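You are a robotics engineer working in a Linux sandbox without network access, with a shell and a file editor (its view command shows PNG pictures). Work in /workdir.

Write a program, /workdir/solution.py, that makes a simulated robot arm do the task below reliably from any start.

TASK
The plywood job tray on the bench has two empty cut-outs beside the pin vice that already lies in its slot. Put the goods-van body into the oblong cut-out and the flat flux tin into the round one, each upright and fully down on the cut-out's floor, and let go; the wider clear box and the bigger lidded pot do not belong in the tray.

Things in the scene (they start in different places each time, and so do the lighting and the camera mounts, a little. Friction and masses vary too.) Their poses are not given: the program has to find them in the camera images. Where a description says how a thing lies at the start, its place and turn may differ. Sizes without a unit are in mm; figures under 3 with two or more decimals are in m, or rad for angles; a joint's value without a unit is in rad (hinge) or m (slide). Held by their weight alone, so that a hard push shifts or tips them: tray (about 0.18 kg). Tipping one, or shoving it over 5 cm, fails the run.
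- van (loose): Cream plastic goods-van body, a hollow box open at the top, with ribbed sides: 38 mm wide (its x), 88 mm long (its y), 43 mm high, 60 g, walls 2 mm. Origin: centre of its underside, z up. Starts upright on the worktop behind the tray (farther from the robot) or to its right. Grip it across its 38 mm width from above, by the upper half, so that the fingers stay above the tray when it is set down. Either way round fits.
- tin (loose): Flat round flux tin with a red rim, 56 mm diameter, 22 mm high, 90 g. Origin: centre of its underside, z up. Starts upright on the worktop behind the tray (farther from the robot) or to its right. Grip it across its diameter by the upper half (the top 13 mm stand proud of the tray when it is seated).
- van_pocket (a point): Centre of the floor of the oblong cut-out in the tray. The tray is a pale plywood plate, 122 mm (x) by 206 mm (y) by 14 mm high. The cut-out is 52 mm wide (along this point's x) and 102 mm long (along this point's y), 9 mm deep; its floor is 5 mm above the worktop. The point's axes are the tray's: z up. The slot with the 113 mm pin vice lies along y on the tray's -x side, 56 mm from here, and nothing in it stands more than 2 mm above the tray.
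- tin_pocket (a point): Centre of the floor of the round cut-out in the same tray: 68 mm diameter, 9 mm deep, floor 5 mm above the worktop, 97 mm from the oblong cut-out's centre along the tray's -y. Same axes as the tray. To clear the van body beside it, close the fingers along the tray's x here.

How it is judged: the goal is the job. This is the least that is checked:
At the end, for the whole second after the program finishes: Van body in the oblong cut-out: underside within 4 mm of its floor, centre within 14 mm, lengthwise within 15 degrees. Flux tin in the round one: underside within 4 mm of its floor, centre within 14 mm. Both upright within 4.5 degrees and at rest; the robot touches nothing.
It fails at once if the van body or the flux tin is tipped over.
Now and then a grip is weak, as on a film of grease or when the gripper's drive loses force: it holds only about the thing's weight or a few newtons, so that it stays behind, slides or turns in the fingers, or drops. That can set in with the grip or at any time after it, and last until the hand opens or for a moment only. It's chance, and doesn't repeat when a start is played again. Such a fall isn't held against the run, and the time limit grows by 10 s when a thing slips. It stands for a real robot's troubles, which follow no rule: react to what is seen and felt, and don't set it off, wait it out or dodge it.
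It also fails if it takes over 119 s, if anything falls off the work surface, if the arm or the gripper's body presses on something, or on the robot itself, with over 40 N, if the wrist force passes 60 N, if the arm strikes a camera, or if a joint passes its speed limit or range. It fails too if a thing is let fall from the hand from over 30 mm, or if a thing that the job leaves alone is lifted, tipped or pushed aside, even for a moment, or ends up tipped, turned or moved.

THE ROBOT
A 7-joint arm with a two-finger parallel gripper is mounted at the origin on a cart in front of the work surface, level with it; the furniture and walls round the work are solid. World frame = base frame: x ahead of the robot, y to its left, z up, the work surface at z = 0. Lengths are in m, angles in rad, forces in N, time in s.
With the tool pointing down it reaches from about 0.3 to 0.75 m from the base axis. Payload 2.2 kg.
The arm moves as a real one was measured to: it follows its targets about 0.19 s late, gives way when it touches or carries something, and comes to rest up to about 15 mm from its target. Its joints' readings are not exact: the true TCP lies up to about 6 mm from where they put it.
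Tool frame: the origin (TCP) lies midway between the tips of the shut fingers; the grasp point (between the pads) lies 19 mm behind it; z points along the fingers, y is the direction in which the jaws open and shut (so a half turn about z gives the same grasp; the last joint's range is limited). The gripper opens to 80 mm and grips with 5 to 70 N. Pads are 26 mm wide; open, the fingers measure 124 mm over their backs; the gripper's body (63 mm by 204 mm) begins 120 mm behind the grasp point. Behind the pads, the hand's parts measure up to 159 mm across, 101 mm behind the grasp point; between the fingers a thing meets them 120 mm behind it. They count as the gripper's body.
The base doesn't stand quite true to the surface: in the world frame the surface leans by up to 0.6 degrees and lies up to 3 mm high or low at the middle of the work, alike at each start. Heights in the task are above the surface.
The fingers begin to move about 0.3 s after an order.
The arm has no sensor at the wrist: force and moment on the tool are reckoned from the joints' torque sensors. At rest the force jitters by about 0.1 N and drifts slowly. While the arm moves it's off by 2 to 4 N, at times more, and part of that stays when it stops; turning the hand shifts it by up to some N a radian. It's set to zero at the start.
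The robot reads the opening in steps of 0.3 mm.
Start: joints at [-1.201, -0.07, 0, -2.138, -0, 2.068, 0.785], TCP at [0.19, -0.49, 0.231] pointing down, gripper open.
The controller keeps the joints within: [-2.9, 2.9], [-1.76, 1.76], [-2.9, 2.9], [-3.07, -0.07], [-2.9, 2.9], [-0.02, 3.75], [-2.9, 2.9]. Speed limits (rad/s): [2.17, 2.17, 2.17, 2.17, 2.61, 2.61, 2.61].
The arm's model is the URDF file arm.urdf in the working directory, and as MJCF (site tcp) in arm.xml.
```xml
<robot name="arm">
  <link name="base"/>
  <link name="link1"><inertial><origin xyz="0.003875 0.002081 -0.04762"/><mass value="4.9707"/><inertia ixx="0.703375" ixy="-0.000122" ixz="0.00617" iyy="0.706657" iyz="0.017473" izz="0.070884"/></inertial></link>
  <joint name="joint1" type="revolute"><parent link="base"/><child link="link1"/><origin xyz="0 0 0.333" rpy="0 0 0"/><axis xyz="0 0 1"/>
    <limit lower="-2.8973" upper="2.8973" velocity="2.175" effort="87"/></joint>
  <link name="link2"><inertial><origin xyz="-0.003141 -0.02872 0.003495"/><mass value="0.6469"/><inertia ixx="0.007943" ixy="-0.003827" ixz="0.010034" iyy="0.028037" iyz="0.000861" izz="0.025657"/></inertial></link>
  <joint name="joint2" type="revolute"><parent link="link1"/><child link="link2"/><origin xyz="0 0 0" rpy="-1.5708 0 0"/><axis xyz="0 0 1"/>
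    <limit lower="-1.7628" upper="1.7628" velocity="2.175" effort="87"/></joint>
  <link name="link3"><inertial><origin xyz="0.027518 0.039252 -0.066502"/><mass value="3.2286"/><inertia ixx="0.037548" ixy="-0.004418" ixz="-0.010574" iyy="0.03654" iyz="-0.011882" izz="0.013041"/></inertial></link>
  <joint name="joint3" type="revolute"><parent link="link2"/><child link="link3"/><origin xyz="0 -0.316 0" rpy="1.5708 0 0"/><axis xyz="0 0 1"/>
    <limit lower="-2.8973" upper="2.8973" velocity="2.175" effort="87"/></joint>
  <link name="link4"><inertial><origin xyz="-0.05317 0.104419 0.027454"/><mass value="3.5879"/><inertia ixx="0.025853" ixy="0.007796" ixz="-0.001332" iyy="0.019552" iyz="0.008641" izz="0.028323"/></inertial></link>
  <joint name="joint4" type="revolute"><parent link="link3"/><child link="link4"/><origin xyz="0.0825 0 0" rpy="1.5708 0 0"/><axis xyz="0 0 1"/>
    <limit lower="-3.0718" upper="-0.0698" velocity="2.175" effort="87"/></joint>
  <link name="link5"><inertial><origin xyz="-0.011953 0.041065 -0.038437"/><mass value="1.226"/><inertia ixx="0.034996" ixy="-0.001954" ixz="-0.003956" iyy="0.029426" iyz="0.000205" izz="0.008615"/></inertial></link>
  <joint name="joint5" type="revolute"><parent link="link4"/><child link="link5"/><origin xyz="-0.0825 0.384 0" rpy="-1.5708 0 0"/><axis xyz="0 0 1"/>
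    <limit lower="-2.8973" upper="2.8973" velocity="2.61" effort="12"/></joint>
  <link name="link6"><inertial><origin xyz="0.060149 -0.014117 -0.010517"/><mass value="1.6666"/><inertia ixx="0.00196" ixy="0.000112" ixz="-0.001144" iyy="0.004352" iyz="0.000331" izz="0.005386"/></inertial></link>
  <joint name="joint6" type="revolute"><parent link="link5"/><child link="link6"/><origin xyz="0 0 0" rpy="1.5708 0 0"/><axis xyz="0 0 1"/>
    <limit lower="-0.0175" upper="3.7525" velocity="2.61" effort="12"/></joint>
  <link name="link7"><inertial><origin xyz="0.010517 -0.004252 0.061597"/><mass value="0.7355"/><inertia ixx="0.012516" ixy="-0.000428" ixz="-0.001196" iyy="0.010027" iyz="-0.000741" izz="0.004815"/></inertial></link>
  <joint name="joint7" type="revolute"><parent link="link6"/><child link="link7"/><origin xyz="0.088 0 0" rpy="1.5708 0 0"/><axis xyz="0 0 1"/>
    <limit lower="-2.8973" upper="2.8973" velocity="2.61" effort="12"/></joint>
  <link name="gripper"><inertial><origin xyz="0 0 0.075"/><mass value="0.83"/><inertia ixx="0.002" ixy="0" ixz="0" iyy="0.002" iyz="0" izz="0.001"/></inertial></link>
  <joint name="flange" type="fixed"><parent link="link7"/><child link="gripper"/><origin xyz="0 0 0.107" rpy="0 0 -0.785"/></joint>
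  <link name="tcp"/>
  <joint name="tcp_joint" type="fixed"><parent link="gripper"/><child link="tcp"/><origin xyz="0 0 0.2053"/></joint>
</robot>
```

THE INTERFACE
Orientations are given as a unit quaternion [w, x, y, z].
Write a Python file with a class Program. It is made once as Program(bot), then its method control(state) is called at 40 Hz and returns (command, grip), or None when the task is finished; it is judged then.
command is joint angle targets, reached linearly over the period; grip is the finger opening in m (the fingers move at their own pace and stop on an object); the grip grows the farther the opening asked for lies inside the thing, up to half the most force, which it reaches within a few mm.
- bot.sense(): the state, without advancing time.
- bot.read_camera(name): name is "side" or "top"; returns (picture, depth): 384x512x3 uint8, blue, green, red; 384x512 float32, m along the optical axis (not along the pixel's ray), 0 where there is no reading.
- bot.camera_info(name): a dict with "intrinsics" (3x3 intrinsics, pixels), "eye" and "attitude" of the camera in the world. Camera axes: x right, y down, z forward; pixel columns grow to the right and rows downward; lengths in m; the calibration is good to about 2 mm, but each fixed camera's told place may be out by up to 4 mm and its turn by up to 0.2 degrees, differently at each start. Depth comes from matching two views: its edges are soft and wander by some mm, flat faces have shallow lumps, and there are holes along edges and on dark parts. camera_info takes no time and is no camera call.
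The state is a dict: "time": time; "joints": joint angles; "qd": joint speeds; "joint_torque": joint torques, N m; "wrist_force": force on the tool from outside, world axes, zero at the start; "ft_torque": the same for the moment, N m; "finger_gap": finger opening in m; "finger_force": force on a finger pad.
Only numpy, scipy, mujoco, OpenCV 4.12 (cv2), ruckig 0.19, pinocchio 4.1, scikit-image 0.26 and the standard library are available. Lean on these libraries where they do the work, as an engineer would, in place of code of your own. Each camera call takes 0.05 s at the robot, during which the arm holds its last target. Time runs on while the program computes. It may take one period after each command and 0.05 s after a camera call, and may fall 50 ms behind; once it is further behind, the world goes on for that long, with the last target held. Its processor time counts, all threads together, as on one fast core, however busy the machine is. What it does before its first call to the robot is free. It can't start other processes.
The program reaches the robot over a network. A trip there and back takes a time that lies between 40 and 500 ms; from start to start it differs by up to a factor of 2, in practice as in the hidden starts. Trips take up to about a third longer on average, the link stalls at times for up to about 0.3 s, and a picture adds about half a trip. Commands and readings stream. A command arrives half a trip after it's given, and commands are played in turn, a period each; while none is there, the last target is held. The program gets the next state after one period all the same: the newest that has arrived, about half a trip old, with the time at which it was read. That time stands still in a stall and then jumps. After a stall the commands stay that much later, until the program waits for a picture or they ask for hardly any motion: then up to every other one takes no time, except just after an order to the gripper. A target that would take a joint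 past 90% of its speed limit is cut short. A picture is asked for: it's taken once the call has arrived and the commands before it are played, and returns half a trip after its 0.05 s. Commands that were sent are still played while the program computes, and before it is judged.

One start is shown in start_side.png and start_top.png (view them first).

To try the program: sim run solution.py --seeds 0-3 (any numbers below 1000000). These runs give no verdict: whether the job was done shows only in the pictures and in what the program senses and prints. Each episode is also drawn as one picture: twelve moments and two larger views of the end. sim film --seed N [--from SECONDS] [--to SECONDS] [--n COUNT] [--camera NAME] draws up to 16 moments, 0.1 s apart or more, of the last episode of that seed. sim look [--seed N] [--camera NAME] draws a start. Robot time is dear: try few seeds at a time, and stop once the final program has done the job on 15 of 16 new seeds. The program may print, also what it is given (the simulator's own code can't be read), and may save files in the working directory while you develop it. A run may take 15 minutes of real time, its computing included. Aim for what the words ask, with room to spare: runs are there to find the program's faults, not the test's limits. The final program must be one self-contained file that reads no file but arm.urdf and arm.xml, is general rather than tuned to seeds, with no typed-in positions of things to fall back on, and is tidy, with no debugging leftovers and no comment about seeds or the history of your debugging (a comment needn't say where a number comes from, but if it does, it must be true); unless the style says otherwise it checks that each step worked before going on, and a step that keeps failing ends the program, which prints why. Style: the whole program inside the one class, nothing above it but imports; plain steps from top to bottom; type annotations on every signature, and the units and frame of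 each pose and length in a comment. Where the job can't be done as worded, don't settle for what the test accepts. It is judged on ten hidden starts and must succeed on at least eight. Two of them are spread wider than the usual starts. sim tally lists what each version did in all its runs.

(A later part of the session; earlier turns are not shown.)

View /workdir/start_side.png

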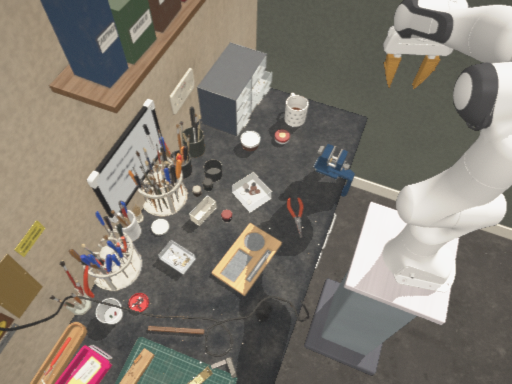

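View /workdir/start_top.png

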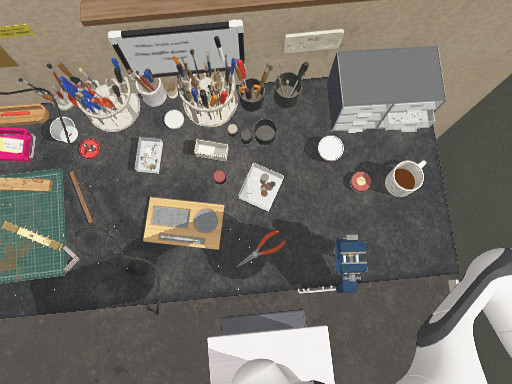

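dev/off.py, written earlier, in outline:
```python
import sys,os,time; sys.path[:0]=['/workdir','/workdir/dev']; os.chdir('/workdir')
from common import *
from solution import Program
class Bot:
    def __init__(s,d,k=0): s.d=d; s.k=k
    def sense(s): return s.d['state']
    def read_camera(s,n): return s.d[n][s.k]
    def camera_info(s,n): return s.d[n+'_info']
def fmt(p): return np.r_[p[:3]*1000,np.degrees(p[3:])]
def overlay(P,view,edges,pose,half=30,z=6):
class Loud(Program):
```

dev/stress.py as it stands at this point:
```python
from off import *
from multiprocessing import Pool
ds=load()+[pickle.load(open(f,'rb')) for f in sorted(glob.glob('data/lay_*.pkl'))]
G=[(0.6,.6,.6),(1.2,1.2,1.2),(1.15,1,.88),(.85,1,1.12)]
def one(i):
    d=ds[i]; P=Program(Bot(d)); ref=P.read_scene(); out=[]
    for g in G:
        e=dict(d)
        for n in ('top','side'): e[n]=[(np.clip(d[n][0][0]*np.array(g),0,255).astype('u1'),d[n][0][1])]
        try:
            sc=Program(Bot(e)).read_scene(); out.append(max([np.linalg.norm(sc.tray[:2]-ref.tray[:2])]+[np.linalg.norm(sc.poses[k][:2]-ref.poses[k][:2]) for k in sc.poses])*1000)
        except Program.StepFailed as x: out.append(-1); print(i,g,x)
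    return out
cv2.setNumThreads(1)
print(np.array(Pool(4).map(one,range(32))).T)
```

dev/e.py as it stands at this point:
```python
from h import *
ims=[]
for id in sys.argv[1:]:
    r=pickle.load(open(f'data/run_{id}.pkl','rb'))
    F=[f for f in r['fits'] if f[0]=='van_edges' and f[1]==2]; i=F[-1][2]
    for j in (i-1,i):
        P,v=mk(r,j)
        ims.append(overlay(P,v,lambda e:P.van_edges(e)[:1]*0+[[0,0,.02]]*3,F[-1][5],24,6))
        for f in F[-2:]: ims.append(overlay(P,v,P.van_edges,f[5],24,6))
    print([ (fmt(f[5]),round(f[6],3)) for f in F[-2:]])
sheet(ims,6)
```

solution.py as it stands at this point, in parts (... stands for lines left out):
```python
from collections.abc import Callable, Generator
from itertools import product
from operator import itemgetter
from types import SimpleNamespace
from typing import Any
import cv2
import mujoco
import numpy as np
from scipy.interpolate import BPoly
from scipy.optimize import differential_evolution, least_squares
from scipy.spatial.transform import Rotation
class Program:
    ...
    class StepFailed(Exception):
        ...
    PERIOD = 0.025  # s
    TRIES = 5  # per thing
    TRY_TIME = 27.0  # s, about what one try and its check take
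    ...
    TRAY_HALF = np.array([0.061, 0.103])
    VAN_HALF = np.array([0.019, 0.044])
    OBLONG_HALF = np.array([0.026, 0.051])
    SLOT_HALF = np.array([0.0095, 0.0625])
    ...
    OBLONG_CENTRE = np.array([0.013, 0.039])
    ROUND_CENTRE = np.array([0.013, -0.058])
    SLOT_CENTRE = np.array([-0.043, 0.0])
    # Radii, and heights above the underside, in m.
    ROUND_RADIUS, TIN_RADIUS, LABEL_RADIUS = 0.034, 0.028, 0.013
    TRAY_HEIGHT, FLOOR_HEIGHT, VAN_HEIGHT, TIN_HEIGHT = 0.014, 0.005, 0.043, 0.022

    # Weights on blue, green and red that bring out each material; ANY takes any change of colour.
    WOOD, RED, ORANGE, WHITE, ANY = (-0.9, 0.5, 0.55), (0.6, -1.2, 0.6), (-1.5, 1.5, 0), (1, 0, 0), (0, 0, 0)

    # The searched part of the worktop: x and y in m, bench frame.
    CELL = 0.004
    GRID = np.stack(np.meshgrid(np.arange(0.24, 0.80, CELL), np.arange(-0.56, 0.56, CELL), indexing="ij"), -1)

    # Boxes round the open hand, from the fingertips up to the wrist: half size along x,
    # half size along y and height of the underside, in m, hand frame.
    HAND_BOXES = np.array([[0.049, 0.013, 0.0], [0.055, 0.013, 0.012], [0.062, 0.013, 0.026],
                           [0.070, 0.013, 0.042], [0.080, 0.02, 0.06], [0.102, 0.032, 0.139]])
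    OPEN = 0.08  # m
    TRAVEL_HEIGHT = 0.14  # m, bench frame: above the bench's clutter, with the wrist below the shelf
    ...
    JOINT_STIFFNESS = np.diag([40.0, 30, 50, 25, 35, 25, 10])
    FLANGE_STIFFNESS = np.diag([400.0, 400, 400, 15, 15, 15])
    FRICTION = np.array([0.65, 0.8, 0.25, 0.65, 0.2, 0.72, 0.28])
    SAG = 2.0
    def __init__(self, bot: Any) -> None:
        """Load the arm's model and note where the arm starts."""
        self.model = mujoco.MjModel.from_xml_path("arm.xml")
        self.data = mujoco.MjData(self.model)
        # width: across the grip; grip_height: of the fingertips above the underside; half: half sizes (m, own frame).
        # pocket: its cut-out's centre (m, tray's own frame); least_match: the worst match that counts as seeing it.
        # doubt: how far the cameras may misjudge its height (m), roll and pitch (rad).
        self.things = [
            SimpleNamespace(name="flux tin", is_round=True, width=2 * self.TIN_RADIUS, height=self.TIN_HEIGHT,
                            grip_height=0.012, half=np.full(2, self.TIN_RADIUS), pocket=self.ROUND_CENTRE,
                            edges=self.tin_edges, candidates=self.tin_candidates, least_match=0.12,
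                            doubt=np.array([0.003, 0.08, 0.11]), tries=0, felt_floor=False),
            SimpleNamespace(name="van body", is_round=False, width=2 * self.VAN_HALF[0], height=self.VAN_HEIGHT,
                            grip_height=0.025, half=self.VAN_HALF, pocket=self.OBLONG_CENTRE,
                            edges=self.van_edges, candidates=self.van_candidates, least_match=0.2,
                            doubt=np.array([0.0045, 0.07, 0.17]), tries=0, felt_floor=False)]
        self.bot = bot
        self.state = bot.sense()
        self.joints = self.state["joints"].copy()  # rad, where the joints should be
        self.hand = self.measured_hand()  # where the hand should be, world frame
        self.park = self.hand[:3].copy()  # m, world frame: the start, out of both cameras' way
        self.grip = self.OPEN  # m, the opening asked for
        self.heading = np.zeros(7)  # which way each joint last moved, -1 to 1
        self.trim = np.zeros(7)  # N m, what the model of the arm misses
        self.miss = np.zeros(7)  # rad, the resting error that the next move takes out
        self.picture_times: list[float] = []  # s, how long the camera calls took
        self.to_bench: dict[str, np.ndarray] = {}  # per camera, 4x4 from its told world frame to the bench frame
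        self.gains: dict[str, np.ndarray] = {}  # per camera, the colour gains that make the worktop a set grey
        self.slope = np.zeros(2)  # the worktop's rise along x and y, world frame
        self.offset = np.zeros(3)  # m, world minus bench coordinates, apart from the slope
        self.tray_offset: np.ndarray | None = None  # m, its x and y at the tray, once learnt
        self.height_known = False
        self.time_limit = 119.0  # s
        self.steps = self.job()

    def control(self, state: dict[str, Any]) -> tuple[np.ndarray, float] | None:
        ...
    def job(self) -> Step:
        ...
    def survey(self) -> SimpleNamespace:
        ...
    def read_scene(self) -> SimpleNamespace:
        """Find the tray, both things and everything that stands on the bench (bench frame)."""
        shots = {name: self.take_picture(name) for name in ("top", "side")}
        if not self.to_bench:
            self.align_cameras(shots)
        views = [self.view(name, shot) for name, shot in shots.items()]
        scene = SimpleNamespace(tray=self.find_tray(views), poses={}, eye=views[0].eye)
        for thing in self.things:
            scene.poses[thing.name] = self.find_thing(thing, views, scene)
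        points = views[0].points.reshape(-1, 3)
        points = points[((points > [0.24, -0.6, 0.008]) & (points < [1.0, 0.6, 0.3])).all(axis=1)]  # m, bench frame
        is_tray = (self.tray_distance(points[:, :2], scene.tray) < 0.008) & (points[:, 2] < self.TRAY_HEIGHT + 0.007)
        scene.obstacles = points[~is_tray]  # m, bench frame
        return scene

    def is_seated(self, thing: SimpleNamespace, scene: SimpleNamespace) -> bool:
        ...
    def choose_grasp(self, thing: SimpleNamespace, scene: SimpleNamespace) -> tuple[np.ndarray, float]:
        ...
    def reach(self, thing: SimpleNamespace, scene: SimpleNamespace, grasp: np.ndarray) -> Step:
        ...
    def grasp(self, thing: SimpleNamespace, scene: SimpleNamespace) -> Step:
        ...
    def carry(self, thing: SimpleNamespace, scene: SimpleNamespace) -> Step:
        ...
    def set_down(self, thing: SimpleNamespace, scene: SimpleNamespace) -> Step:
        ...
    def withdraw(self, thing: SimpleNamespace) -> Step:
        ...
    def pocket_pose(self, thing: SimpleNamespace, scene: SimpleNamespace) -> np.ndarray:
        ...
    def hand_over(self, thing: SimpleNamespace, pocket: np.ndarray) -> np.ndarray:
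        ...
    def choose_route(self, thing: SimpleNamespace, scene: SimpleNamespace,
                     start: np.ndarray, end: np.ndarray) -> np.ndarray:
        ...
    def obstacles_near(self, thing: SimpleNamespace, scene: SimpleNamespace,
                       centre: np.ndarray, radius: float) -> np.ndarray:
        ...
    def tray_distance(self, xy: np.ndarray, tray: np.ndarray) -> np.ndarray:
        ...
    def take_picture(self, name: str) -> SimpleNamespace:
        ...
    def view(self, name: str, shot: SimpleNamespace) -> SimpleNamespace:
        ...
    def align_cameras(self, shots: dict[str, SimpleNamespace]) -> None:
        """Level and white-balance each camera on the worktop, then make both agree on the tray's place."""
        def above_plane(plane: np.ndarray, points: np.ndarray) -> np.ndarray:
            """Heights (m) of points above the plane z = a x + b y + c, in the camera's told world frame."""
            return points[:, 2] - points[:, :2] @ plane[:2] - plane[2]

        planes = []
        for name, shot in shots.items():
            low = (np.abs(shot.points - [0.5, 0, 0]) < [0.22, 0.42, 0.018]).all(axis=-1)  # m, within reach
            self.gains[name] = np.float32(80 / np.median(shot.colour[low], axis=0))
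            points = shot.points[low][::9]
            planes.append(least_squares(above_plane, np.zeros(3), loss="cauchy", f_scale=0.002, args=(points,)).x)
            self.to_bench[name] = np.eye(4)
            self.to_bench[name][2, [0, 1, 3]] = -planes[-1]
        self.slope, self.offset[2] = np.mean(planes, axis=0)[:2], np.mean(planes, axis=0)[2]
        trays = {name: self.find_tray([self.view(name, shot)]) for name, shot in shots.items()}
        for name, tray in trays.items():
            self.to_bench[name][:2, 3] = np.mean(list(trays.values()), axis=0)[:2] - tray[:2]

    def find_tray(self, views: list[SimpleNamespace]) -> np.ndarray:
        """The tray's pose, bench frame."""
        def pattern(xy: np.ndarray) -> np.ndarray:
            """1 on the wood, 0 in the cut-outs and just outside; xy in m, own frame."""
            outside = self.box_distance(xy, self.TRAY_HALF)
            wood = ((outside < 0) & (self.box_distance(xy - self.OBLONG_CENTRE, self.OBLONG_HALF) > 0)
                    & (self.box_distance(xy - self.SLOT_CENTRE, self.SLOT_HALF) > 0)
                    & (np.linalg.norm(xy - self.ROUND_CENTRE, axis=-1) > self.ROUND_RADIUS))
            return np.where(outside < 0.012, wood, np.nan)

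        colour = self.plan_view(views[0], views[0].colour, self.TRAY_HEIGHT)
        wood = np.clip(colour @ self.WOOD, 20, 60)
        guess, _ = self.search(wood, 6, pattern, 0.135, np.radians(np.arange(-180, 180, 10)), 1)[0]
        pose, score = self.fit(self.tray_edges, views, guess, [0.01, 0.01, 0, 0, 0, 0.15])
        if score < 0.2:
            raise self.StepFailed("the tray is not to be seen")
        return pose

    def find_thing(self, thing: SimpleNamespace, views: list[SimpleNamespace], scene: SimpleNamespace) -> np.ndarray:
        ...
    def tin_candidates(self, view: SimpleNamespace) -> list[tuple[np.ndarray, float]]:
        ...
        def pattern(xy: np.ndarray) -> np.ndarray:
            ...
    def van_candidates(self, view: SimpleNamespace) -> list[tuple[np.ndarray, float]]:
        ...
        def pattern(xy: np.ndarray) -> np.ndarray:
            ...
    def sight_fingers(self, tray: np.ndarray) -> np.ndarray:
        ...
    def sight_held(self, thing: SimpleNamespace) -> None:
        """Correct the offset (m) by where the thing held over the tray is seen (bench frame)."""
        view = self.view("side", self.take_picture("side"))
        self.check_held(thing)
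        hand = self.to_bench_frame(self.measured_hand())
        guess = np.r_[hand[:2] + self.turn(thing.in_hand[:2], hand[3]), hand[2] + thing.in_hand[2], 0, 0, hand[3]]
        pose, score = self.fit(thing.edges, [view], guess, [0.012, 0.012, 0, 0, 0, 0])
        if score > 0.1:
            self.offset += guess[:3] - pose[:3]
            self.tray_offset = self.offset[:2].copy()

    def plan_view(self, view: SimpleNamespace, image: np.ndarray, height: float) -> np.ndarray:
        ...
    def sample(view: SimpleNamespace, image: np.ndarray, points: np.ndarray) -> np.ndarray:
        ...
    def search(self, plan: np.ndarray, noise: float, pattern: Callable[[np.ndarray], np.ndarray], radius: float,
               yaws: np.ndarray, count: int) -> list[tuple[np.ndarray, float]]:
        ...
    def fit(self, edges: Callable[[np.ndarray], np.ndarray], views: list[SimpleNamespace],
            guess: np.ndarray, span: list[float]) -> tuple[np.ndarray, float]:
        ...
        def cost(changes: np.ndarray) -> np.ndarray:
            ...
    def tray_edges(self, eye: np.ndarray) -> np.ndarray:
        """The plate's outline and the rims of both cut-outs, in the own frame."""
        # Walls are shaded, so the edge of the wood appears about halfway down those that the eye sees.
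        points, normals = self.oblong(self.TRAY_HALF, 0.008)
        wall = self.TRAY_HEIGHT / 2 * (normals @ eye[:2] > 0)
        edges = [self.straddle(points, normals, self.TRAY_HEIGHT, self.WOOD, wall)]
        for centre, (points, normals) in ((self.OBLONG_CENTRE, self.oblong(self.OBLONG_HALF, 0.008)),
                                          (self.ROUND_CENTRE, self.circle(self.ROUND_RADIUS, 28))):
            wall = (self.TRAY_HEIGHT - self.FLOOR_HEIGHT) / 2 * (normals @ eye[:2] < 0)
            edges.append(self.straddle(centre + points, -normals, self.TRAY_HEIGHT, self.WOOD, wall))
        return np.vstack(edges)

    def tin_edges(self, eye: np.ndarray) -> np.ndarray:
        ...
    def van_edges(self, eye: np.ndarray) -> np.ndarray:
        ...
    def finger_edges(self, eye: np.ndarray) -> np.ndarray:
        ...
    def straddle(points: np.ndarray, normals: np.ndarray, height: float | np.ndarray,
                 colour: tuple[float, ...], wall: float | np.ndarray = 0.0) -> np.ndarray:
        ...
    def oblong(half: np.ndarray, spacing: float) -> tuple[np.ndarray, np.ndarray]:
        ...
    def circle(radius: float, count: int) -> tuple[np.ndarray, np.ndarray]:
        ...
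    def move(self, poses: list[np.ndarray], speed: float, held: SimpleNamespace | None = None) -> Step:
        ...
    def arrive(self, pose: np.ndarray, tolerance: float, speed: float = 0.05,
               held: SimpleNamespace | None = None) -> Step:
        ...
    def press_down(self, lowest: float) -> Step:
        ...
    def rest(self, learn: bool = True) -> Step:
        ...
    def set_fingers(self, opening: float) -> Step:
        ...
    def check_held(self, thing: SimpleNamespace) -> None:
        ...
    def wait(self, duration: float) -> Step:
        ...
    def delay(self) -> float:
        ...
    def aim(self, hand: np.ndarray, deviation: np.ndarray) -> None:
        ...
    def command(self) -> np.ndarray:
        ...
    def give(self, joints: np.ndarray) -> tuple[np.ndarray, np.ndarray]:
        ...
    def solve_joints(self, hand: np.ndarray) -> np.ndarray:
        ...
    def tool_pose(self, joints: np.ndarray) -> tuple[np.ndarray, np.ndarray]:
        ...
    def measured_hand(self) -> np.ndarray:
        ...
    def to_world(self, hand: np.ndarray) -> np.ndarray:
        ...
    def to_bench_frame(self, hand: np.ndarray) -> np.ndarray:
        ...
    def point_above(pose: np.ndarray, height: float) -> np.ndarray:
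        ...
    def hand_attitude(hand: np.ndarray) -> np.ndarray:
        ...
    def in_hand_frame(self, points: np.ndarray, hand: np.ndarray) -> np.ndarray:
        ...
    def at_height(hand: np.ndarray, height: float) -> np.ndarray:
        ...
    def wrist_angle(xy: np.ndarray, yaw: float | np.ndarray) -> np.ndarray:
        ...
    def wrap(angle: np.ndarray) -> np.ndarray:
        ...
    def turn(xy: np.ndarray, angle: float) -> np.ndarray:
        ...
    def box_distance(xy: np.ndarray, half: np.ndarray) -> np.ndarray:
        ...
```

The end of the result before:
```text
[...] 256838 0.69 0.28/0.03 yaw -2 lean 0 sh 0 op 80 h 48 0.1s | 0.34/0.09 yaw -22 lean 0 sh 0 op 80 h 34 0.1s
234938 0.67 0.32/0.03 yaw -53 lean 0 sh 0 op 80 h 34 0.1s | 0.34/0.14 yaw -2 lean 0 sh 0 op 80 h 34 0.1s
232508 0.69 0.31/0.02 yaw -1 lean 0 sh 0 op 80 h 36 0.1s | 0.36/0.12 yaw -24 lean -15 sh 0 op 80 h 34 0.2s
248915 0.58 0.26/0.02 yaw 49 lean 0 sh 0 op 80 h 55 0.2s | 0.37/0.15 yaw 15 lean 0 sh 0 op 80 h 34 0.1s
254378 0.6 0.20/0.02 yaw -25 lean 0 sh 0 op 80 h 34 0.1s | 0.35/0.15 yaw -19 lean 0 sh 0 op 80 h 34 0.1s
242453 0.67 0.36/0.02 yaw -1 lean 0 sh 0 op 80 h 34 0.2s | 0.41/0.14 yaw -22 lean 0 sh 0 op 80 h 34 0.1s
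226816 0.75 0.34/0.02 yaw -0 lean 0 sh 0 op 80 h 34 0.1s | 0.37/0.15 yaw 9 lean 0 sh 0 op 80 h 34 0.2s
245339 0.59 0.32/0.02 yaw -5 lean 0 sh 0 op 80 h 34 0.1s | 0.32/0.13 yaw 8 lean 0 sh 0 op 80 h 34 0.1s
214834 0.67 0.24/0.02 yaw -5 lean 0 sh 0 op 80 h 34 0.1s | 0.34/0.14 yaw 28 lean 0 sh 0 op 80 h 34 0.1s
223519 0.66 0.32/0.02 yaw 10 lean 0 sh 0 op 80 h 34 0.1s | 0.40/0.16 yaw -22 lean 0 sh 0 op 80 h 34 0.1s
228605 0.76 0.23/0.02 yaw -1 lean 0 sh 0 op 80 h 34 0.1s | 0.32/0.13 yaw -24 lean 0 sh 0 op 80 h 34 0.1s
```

```bash
cd /workdir/dev; cat > s2.py <<'E'
from off import *
ds=load()+[pickle.load(open(f,'rb')) for f in sorted(glob.glob('data/lay_*.pkl'))]
ims=[]
for i,g in ((5,1.1),(5,1.2),(11,1.2),(8,1)):
    e=dict(ds[i])
    for n in ('top','side'): e[n]=[(np.clip(ds[i][n][0][0]*g,0,255).astype('u1'),ds[i][n][0][1])]
    print(i,g); P=Loud(Bot(e))
    try: sc=P.read_scene()
    except Exception as x: print(x)
    ims.append(np.vstack([ortho(e[n][0][0],e[n+'_info'],.014,.33,.68,0.02,.42) for n in ('top','side')]))
cv2.imwrite('/tmp/a.png',np.hstack(ims))
E
python s2.py | grep -v tin_e
```

View /tmp/a.png

```text
5 1.1
    tray_edges 1 [420. 160.   0.   0.   0.  10.] -> [418.7 161.2   0.    0.    0.   13.6] 0.553 0.01
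    tray_edges 1 [420. 168.   0.   0.   0.  10.] -> [417.9 164.4   0.    0.    0.   13.7] 0.212 0.02
    tray_edges 2 [416. 164.   0.   0.   0.  10.] -> [418.4 162.8   0.    0.    0.   13.7] 0.382 0.03
    van_edges 2 [592. 288.   9.   0.   0.   0.] -> [590.3 285.5   5.1   0.    0.   -1.3] 0.47 0.06
    van_edges 2 [560. -36.   9.   0.   0. -30.] -> [558.9 -34.4   7.5   0.    0.  -29.4] 0.319 0.06
    van_edges 2 [504.   0.   9.   0.   0. -30.] -> [504.3  -8.7  -0.7   0.    0.  -30.4] 0.229 0.06
    van_edges 2 [ 512. -424.    9.    0.    0.   40.] -> [ 518.1 -414.4    6.1    0.     0.    54.1] 0.102 0.07
    van_edges 2 [590.3 285.5   9.    0.    0.   -1.3] -> [593.3 286.1   4.8   1.3  -4.3  -1.4] 0.477 0.14
    van_edges 2 [593.3 286.1   0.    0.    0.   -1.4] -> [591.7 285.9   0.    0.    0.   -1.1] 0.453 0.02
5 1.2
    tray_edges 1 [420. 160.   0.   0.   0.  10.] -> [418.7 161.    0.    0.    0.   13.8] 0.398 0.02
    tray_edges 1 [580. 432.   0.   0.   0. 110.] -> [580.5 428.2   0.    0.    0.  109.8] 0.093 0.02
the tray is not to be seen
11 1.2
    tray_edges 1 [448. 184.   0.   0.   0.   0.] -> [447.5 186.3   0.    0.    0.    3. ] 0.557 0.02
    tray_edges 1 [448. 192.   0.   0.   0.   0.] -> [446.3 188.3   0.    0.    0.    2.9] 0.159 0.02
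the tray is not to be seen
8 1
    tray_edges 1 [460. 212.   0.   0.   0.   0.] -> [459.6 213.5   0.    0.    0.   -2.1] 0.825 0.02
    tray_edges 1 [456. 208.   0.   0.   0.   0.] -> [455.1 207.9   0.    0.    0.   -1.8] 0.592 0.02
    tray_edges 2 [456. 208.   0.   0.   0.   0.] -> [457.2 210.7   0.    0.    0.   -1.9] 0.708 0.02
    van_edges 2 [592. 212.   9.   0.   0. -10.] -> [590.3 209.4  -0.5   0.    0.   -8.9] 0.464 0.06
    van_edges 2 [ 512. -424.    9.    0.    0.   30.] -> [ 501.3 -428.    20.6    0.     0.    30.1] 0.153 0.07
    van_edges 2 [564. -40.   9.   0.   0. -30.] -> [559.9 -35.6   6.6   0.    0.  -30. ] 0.332 0.07
    van_edges 2 [508.  -8.   9.   0.   0. -20.] -> [506.3  -4.3   7.4   0.    0.  -29.1] 0.266 0.06
    van_edges 2 [590.3 209.4   9.    0.    0.   -8.9] -> [588.  210.3  -0.3   0.9   3.7  -8.3] 0.476 0.16
    van_edges 2 [588.  210.3   0.    0.    0.   -8.3] -> [590.2 209.4   0.    0.    0.   -8.9] 0.464 0.03
```

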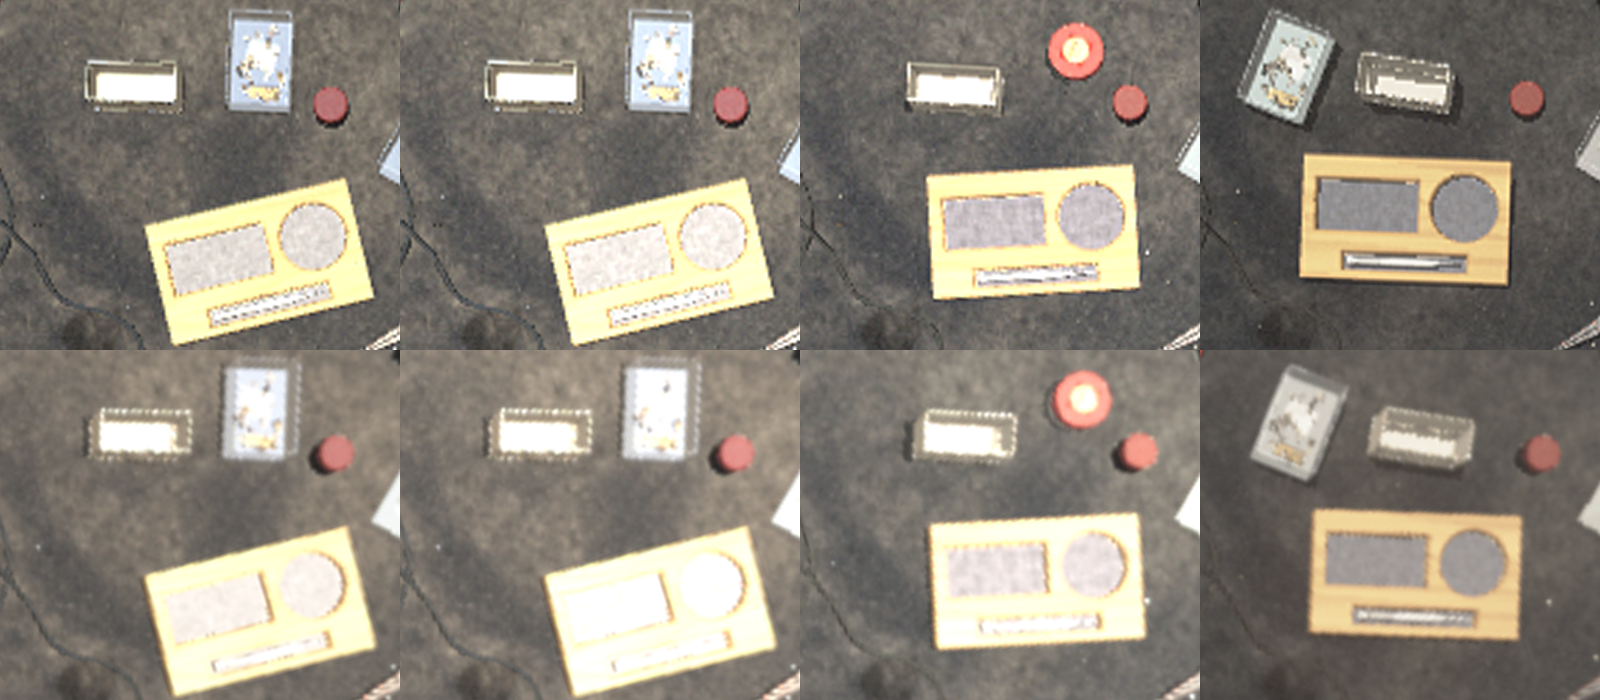

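```bash
cd /workdir; python - <<'E'
s=open('solution.py').read()
def rep(a,b):
    global s
    assert a in s,a
    s=s.replace(a,b)
rep("""    WOOD, RED, ORANGE, WHITE, ANY = (-0.9, 0.5, 0.55), (0.6, -1.2, 0.6), (-1.5, 1.5, 0), (1, 0, 0), (0, 0, 0)
""","""    WOOD_ON_GREY, WOOD_ON_BLACK = (-0.9, 0.5, 0.55), (-0.55, 0.4, 0.5)
    RED, ORANGE, WHITE, ANY = (0.6, -1.2, 0.6), (-1.5, 1.5, 0), (1, 0, 0), (0, 0, 0)
""")
rep("edges = [self.straddle(points, normals, self.TRAY_HEIGHT, self.WOOD, wall)]","edges = [self.straddle(points, normals, self.TRAY_HEIGHT, self.WOOD_ON_BLACK, wall)]")
rep("self.TRAY_HEIGHT, self.WOOD, wall))","self.TRAY_HEIGHT, self.WOOD_ON_GREY, wall))")
rep("""        trays = {name: self.find_tray([self.view(name, shot)]) for name, shot in shots.items()}
""","""        rough = self.rough_tray(self.view("top", shots["top"]))
        trays = {name: self.fit_tray([self.view(name, shot)], rough) for name, shot in shots.items()}
""")
rep("[:2] - tray[:2]\n\n    def find_tray(self, views: list[SimpleNamespace]) -> np.ndarray:\n        \"\"\"The tray's pose, bench frame.\"\"\"","[:2] - tray[:2]\n        self.cameras_aligned = True\n\n    def rough_tray(self, view: SimpleNamespace) -> np.ndarray:\n        \"\"\"The tray's rough pose, bench frame.\"\"\"")
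i=s.index("        colour = self.plan_view(views[0], views[0].colour, self.TRAY_HEIGHT)"); j=s.index("        if score < 0.2:\n            raise self.StepFailed(\"the tray")
s=s[:i]+'''        wood = np.clip(self.plan_view(view, view.colour, self.TRAY_HEIGHT) @ self.WOOD_ON_GREY, 20, 60)
        return self.search(wood, 6, pattern, 0.135, np.radians(np.arange(-180, 180, 10)), 1)[0][0]

    def fit_tray(self, views: list[SimpleNamespace], rough: np.ndarray) -> np.ndarray:
        """The tray's pose, from a rough one (both bench frame)."""
        pose, score = self.fit(self.tray_edges, views, rough, [0.018, 0.018, 0, 0, 0, 0.15])
'''+s[j:]
rep("scene = SimpleNamespace(tray=self.find_tray(views),","scene = SimpleNamespace(tray=self.fit_tray(views, self.rough_tray(views[0])),")
rep("if not self.to_bench:","if not self.cameras_aligned:")
rep("        self.height_known = False\n","        self.cameras_aligned = self.height_known = False\n")
rep("least_match=0.12","least_match=0.08")
open('solution.py','w').write(s)
E
awk 'length>120' solution.py; cd dev; OMP_NUM_THREADS=1 python stress.py; cd ..; cat solution.py dev/wrap.txt dev/drop.txt > dev/droptest.py; sim run dev/droptest.py --seeds 6-8 | grep -v finger_edges
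```

```text
5 (1.2, 1.2, 1.2) the tray is not to be seen
[[ 0.2  0.2  0.1  0.2  0.3  0.2  0.1  0.1  0.1  0.1  0.1  0.2  0.3  0.2  0.1  0.2  0.1  0.1  0.2  0.2  0.2  0.3  0.2  0.3  0.1  0.1  0.3  0.2  0.2  0.1  0.2  0.1]
 [ 0.2  0.2  0.1  0.4  0.2 -1.   0.3  0.3  0.1  0.1  0.2  1.2  0.3  0.3  0.2  0.2  0.2  0.4  0.1  0.3  0.1  0.2  0.3  0.2  0.8  0.2  0.1  0.1  1.   0.2  0.2  0.1]
 [ 0.1  0.1  0.1  0.2  0.1  0.1  0.2  0.1  0.1  0.1  0.1  0.1  0.1  0.1  0.1  0.2  0.1  0.1  0.3  0.1  0.1  0.3  0.1  0.3  0.2  0.2  0.2  0.1  0.1  0.2  0.2  0.1]
 [ 0.1  0.1  0.2  0.2  0.3  0.1  0.2  0.1  0.1  0.1  0.1  0.3  0.2  0.1  0.1  0.2  0.1  0.1  0.2  0.1  0.2  0.2  0.2  0.2  0.1  0.3  0.1  0.1  0.1  0.2  0.1  0.2]]
seed 6: ran (98.27 s, 5.72 s of it while the program computed)
  peaks (forces smoothed over 0.04 s; joint_speed as a share of its limit): {'wrist_N': 9.96, 'joint_speed': 0.64}
  printed:
    [0.9] survey 232349 tray [409.  180.2  15. ] | tin [222.3  -2.7  -5. ] -15 free [ 2.  -4.   1.4 53.4] False | ody [-106.7 -520.6   -5. ] -29 free [ 2.7 -1.8  0.2 47.8] False
    [11.0] pressed True z-lowest 17.6 xy [ 1.1 -0.5] Fz 10.7
    [14.8] grasp flux tin 52.1 35.0 yaw/lean [15.  0.] [  0.    0.4 -10.8] off [2.4 1.7 4.8]
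    [16.6] DROP flux tin -4
    18.8 s: test drop; looking again.
    [24.2] survey 232349 tray [408.9 180.3  15. ] | tin [40.  -0.2  9. ] -15 free [14.8 -1.4  3.5 55.2] False | ody [-106.5 -520.7   -5. ] -29 free [ 2.1 -1.7  0.1 47.8] False
    [33.3] grasp flux tin 52.1 35.0 yaw/lean [5. 0.] [  0.    0.6 -11.6] off [2.6 3.  4.8]
    [35.8] tin_edges shift [-0.6  0.2  0. ] [0. 0. 0.] 0.28
    [39.2] pressed True z-lowest 7.8 xy [1.2 0.3] Fz 6.0
    [46.1] survey 232349 tray [409.2 180.2  14.9] | tin [ 1.4 -0.6  0. ] -15 free [ 6.2 -1.8  2.3 54.4] True | ody [-106.7 -520.4   -5. ] -30 free [ 1.9 -2.   0.5 47.7] False
    [55.5] grasp van body 36.3 35.0 yaw/lean [-14.6   0. ] [  0.   -0.1 -23.7] off [3.1 1.9 4.8]
    [59.2] DROP van body -8
    62.3 s: test drop; looking again.
    [67.5] survey 232349 tray [409.  180.4  15. ] | tin [ 1.4 -0.7  0. ] -15 free [ 6.2 -0.2  1.9 54.3] True | ody [ -34.  -170.8    5.9] -14 free [10.9 10.5  2.3 49.3] False
    [76.6] grasp van body 36.0 35.0 yaw/lean [0.9 0. ] [ -1.    5.7 -24.4] off [3.4 2.9 4.8]
    [84.1] pressed True z-lowest 14.1 xy [3.9 2.3] Fz 8.0
    84.1 s: the van body touched down 6 mm early.
    [88.2] pressed True z-lowest 9.3 xy [0.7 0.3] Fz 5.6
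    [95.7] survey 232349 tray [409.2 180.1  15. ] | tin [ 1.3 -0.5  0. ] -15 free [ 6.4 -1.7  3.1 54.3] True | ody [-6.6 -5.   5.4] -1 free [10.4 -1.5  8.  46.9] False
    Stopped: the van body is not seated and there is no time for another try.
seed 7: ran (81.29 s, 4.69 s of it while the program computed)
  peaks (forces smoothed over 0.04 s; joint_speed as a share of its limit): {'wrist_N': 7.9, 'joint_speed': 0.62}
  printed:
    [1.4] survey 249772 tray [442.2 181.6  -9.4] | tin [ 82.  204.9  -5. ] 9 free [-0.2 -2.8  1.4 53.6] False | ody [183.   43.7  -5. ] 46 free [-0.1 -0.9 -0.4 54.3] False
    [13.0] pressed True z-lowest 13.6 xy [ 1.  -0.4] Fz 8.4
    [15.9] grasp flux tin 52.1 35.0 yaw/lean [0.6 0. ] [  0.    0.3 -11.5] off [4.3 1.2 6.3]
    [17.6] DROP flux tin -22
    20.1 s: test drop; looking again.
    [26.4] survey 249772 tray [442.2 181.6  -9.3] | tin [25.1 60.9  9. ] 9 free [12.8 -1.8  2.3 56.4] False | ody [183.1  43.4  -5. ] 46 free [-0.2 -0.7 -0.6 54.2] False
    [38.1] grip force fell to 8.1
    38.2 s: the grip on the flux tin is weak; gripping again.
    [40.9] grasp flux tin 49.7 35.0 yaw/lean [0.7 0. ] [  0.    1.2 -10.9] off [4.2 1.  6.3]
    [43.7] tin_edges shift [-0.8  2.1  0. ] [0. 0. 0.] 0.12
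    [47.7] pressed True z-lowest 7.6 xy [1.3 0.5] Fz 4.7
    [55.4] survey 249772 tray [442.3 181.4  -9.3] | tin [ 1.  -0.9  0. ] 9 free [ 4.4 -0.7  4.1 55.9] True | ody [183.1  43.6  -5. ] 46 free [-0.2 -0.7 -0.7 54.2] False
    [67.6] grasp van body 35.8 35.0 yaw/lean [37.2  0. ] [  0.    0.2 -23.8] off [ 4.3 -0.2  6.3]
    [69.6] DROP van body -30
    72.2 s: test drop; looking again.
    [78.6] survey 249772 tray [442.6 181.7  -9.5] | tin [ 0.9 -1.3  0. ] 9 free [ 4.  -0.8  3.  55.8] True | ody [3.  3.9 0. ] 0 free [ 8.1 -0.3 -4.  44.1] True
    Done: the van body and the flux tin are seated in the tray.
seed 8: ran (95.31 s, 5.99 s of it while the program computed)
  peaks (forces smoothed over 0.04 s; joint_speed as a share of its limit): {'wrist_N': 10.4, 'joint_speed': 0.62}
  printed:
    [1.1] survey 222549 tray [449.7 205.8  -5.8] | tin [213.9  32.   -5. ] 6 free [ 0.6 -0.3 -0.1 50.6] False | ody [149.6 117.3  -5. ] -12 free [ 2.9  0.7 -0.5 51.9] False
    [12.4] pressed True z-lowest 18.2 xy [ 0.6 -0.6] Fz 9.3
    [15.4] grasp flux tin 52.1 35.1 yaw/lean [34.2  0. ] [  0.    1.2 -10.9] off [5.3 3.3 7.3]
    [17.2] DROP flux tin -9
    19.6 s: test drop; looking again.
    [25.4] survey 222549 tray [449.7 206.1  -5.7] | tin [37.3  6.   9. ] 6 free [12.6  0.2 -0.9 54.1] False | ody [149.8 116.9  -5. ] -12 free [ 3.2  0.5 -0.7 52.1] False
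    [35.1] grasp flux tin 52.1 35.0 yaw/lean [4.3 0. ] [  0.    0.8 -11.5] off [5.3 3.3 7.3]
    [37.6] tin_edges shift [-0.  1.  0.] [0. 0. 0.] 0.19
    [41.3] pressed True z-lowest 7.7 xy [ 0.9 -0.6] Fz 4.8
    [48.6] survey 222549 tray [449.7 205.8  -5.6] | tin [ 0.9 -1.4  0. ] 6 free [ 4.8 -0.4  1.  55.5] True | ody [150.2 116.7  -5. ] -12 free [ 3.   0.3 -0.5 51.9] False
    [59.5] grasp van body 36.3 35.0 yaw/lean [-17.7   0. ] [  0.    0.8 -24.8] off [5.  4.8 7.3]
    [61.3] DROP van body -33
    63.6 s: test drop; looking again.
    [69.8] survey 222549 tray [450.3 206.   -5.9] | tin [ 0.6 -1.4  0. ] 6 free [ 4.8 -1.1  1.2 55.3] True | ody [14.9 11.9  9. ] -2 free [16.3 -0.8  1.5 52.3] False
    [80.2] grasp van body 36.3 35.0 yaw/lean [-7.9  0. ] [  0.    0.8 -24.7] off [4.4 4.  7.3]
    [84.8] pressed True z-lowest 7.8 xy [ 1.  -0.5] Fz 4.5
    [92.7] survey 222549 tray [450.3 205.9  -5.8] | tin [ 0.6 -1.3  0. ] 6 free [ 4.9 -0.3  2.6 55.3] True | ody [ 0.2 -0.4  0. ] 0 free [ 7.2 -0.7 -0.3 51.7] True
    Done: the van body and the flux tin are seated in the tray.
seed 6 drawn, picture: /workdir/pics/film_51_6.png
seed 7 drawn, picture: /workdir/pics/film_51_7.png
seed 8 drawn, picture: /workdir/pics/film_51_8.png
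3 run
```

```bash
cd /workdir/dev; python e.py 232349 249772 222549
```

View /tmp/a.png

```text
[(array([406.6, 214.6,  10.4,  -1.5,   8. ,  13.7]), np.float64(0.469)), (array([412.5, 216.6,   5. ,   0. ,   0. ,  13.7]), np.float64(0.438))]
[(array([467.6, 220.8,   8.1,  -0.3,  -4. ,  -9.5]), np.float64(0.441)), (array([465.4, 221.4,   5. ,   0. ,   0. ,  -9.4]), np.float64(0.424))]
[(array([467. , 242.8,   7.2,  -0.7,  -0.3,  -5.6]), np.float64(0.517)), (array([467.3, 242.9,   5. ,   0. ,   0. ,  -5.7]), np.float64(0.514))]
```

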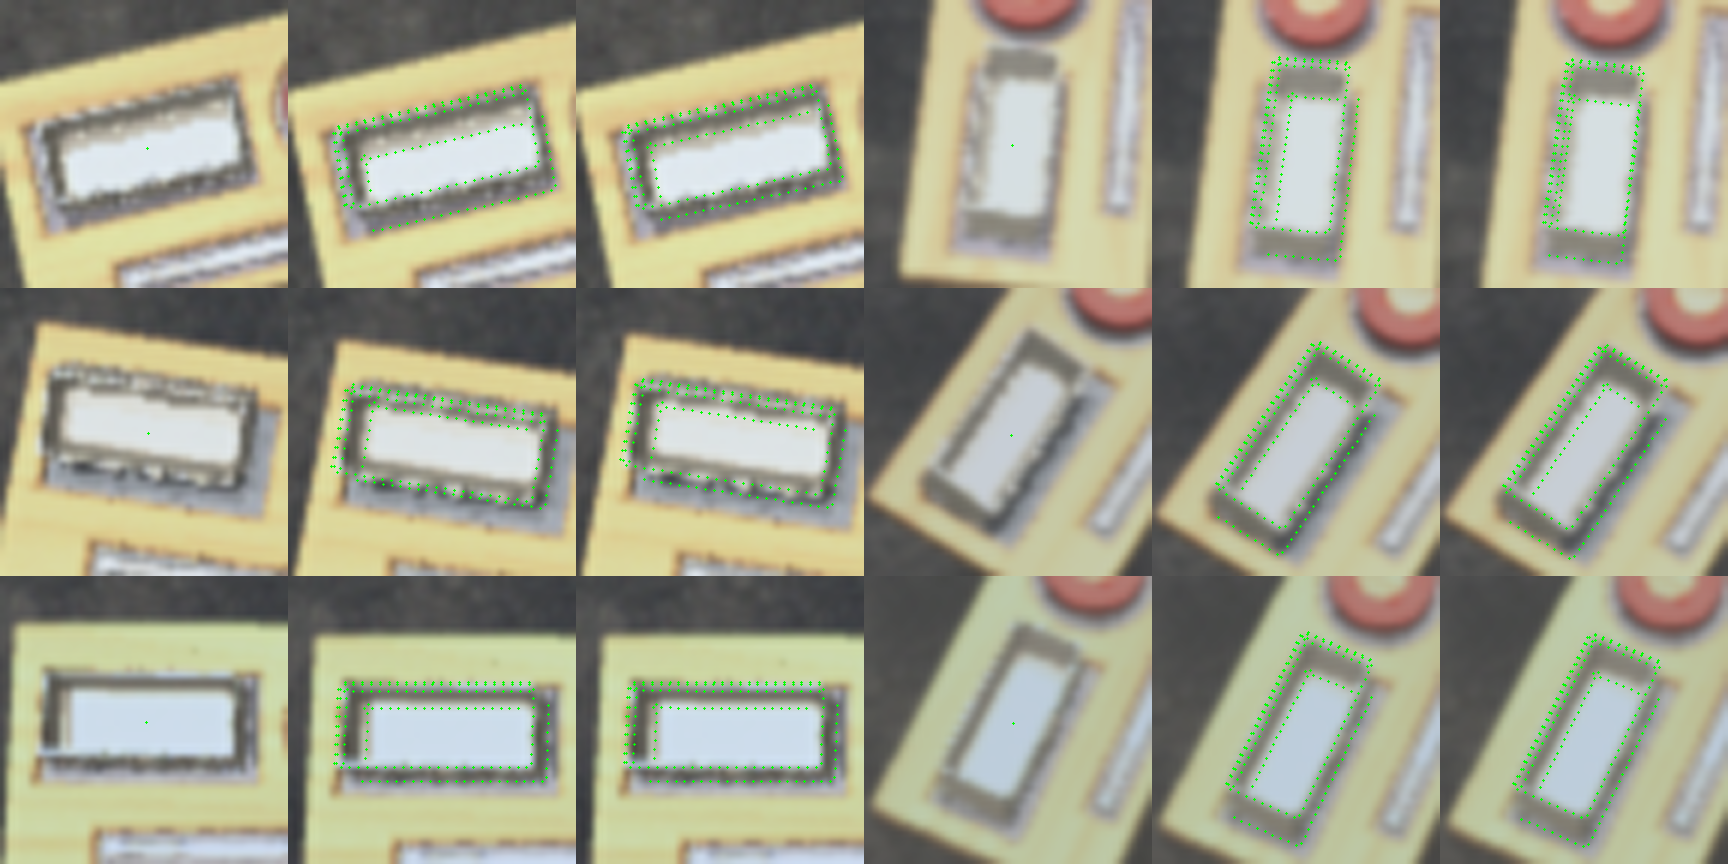

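```bash
cd /workdir; sed -i 's/doubt=np.array(\[0.0045, 0.07, 0.17\])/doubt=np.array([0.0065, 0.06, 0.2])/; s/if score > 0.1:/if score > 0.07:/' solution.py
cat > dev/rim.txt <<'E'
VERBOSE=False
Dbg=Program
class Program(Dbg):
    # development only: the first placing of each thing is aimed onto the rim; stops after judging the van
    DIRS={'222549':(1,0),'249772':(0,1),'232349':(0,-1),'223688':(-1,0)}
    def hand_over(s,th,pocket):
        h=super().hand_over(th,pocket)
        if th.tries==1: h[:2]+=s.turn(np.array(s.DIRS[s.id])*(0.0095 if th.is_round else 0.0105),pocket[5])
        return h
    def find_thing(s,th,v,sc):
        p=super().find_thing(th,v,sc)
        if th.tries: print('      ratio',th.name,round(s.fits[-1][6]/s.fits[-2][6],2),'felt',th.felt_floor)
        return p
E
cat solution.py dev/wrap.txt dev/rim.txt > dev/rimtest.py; sim run dev/rimtest.py --seeds 5-8 | grep -v '_edges\|grasp\|pressed'
```

```text
seed 5: ran (107.77 s, 4.92 s of it while the program computed)
  peaks (forces smoothed over 0.04 s; joint_speed as a share of its limit): {'wrist_N': 11.06, 'joint_speed': 0.62}
  printed:
    [1.1] survey 223688 tray [418.6 162.3  13.5] | tin [  42.3 -431.8   -5. ] -14 free [-4.2 -3.  -1.6 45.5] False | ody [184.1  40.5  -5. ] -15 free [ 2.2  1.2 -4.2 48.2] False
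    30.0 s: the flux tin touched down 7 mm early.
          ratio flux tin 0.97 felt False
    [43.6] survey 223688 tray [418.3 162.3  13.5] | tin [-9.4  2.7  3.2] -13 free [ 8.2 -0.   7.4 52.5] False | ody [184.4  40.5  -5. ] -15 free [ 2.1  1.5 -4.4 48.1] False
    [53.2] grip force fell to 6.4
    53.4 s: the grip on the flux tin is weak; gripping again.
          ratio flux tin 1.0 felt True
    [70.1] survey 223688 tray [418.5 162.1  13.7] | tin [-0.4 -2.4  0. ] -14 free [ 3.3 -0.9  0.9 51.7] True | ody [184.5  40.   -5. ] -15 free [ 2.4  1.1 -4.4 48. ] False
    [80.7] grip force fell to 6.0
    80.9 s: the grip on the van body is weak; gripping again.
    83.1 s: the grip on the van body is weak; gripping again.
    92.3 s: the van body touched down 8 mm early.
          ratio flux tin 1.0 felt True
          ratio van body 0.72 felt False
    [105.1] survey 223688 tray [418.3 161.9  13.8] | tin [-0.4 -2.2  0. ] -14 free [ 3.7 -0.7  0.5 51.5] True | ody [-10.9   1.2   6.4] -1 free [11.4 -0.7 12.4 36.6] False
    Stopped: the van body is not seated and there is no time for another try.
seed 6: ran (96.9 s, 4.72 s of it while the program computed)
  peaks (forces smoothed over 0.04 s; joint_speed as a share of its limit): {'wrist_N': 9.93, 'joint_speed': 0.62}
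  printed:
    [0.9] survey 232349 tray [409.  180.2  15. ] | tin [222.3  -2.7  -5. ] -15 free [ 2.  -4.   1.4 53.4] False | ody [-106.7 -520.6   -5. ] -29 free [ 2.7 -1.8  0.2 47.8] False
    22.2 s: the flux tin touched down 4 mm early.
          ratio flux tin 1.0 felt False
    [35.4] survey 232349 tray [410.6 178.9  15.4] | tin [-1.1 -5.7  0. ] -15 free [ 5.2 -1.7  3.  55.9] True | ody [-111.4 -518.1   -5. ] -30 free [ 2.5 -1.5  0.6 47.7] False
    54.2 s: the van body touched down 5 mm early.
          ratio flux tin 1.0 felt False
          ratio van body 0.93 felt False
    [66.3] survey 232349 tray [410.7 178.7  15.3] | tin [-1.1 -5.5  0. ] -15 free [ 5.  -0.1  2.4 55.9] True | ody [ -0.5 -10.8   9.1] 0 free [14.1 -6.3  0.4 43.3] False
    80.6 s: the van body touched down 7 mm early.
          ratio flux tin 1.0 felt False
          ratio van body 0.94 felt False
    [94.4] survey 232349 tray [410.7 178.9  15.4] | tin [-1.2 -5.9  0. ] -15 free [ 5.8 -1.1  3.3 56. ] True | ody [-0.6  3.1  0. ] -1 free [ 6.7 -0.2  8.3 46.1] True
    Done: the van body and the flux tin are seated in the tray.
seed 7: ran (85.14 s, 4.88 s of it while the program computed)
  peaks (forces smoothed over 0.04 s; joint_speed as a share of its limit): {'wrist_N': 10.95, 'joint_speed': 0.62}
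  printed:
    [1.4] survey 249772 tray [442.2 181.6  -9.4] | tin [ 82.  204.9  -5. ] 9 free [-0.2 -2.8  1.4 53.6] False | ody [183.   43.7  -5. ] 46 free [-0.1 -0.9 -0.4 54.3] False
          ratio flux tin 1.0 felt True
    [32.0] survey 249772 tray [443.1 182.4  -8.8] | tin [-0.7  6.8  0. ] 9 free [ 4.2 -3.6  0.5 57.5] False | ody [183.1  40.7  -5. ] 46 free [ 0.2 -0.8 -0.4 54.2] False
          ratio flux tin 1.0 felt True
    [56.9] survey 249772 tray [443.  182.3  -8.8] | tin [ 2.1 -0.6  0. ] 9 free [ 4.1 -0.2  3.3 56.2] True | ody [183.2  40.9  -5. ] 46 free [-0.1 -0.4 -0.7 54.2] False
          ratio flux tin 1.0 felt True
          ratio van body 1.0 felt True
    [82.4] survey 249772 tray [443.4 182.6  -8.9] | tin [ 1.8 -0.8  0. ] 9 free [ 4.6 -2.1  3.5 56.3] True | ody [-0.6  3.4  0. ] 0 free [ 5.4 -0.5  0.8 52. ] True
    Done: the van body and the flux tin are seated in the tray.
seed 8: ran (107.94 s, 6.84 s of it while the program computed)
  peaks (forces smoothed over 0.04 s; joint_speed as a share of its limit): {'wrist_N': 10.38, 'joint_speed': 0.63}
  printed:
    [1.1] survey 222549 tray [449.7 205.8  -5.8] | tin [213.9  32.   -5. ] 6 free [ 0.6 -0.3 -0.1 50.6] False | ody [149.6 117.3  -5. ] -12 free [ 2.9  0.7 -0.5 51.9] False
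    24.2 s: the flux tin touched down 7 mm early.
          ratio flux tin 0.98 felt False
    [38.4] survey 222549 tray [449.9 206.   -5.4] | tin [5.9 1.8 4.1] 5 free [ 9.1  0.9  0.3 57.5] False | ody [150.4 116.1  -5. ] -12 free [ 3.2  0.3 -0.5 51.8] False
    54.8 s: the flux tin touched down 4 mm early.
          ratio flux tin 1.0 felt False
    [69.1] survey 222549 tray [449.7 205.9  -5.6] | tin [ 1.  -0.6  0. ] 6 free [ 5.3  0.3  1.  55.7] True | ody [150.1 116.6  -5. ] -12 free [ 3.5  0.6 -0.8 51.8] False
    89.1 s: the van body touched down 7 mm early.
          ratio flux tin 1.0 felt False
    101.1 s: the van body is not to be seen upright on the bench; looking again.
          ratio flux tin 1.0 felt False
    103.2 s: the van body is not to be seen upright on the bench; looking again.
          ratio flux tin 1.0 felt False
    Stopped: the van body is not to be seen upright on the bench.
seed 5 drawn, picture: /workdir/pics/film_55_5.png
seed 6 drawn, picture: /workdir/pics/film_55_6.png
seed 7 drawn, picture: /workdir/pics/film_55_7.png
seed 8 drawn, picture: /workdir/pics/film_55_8.png
4 run
```

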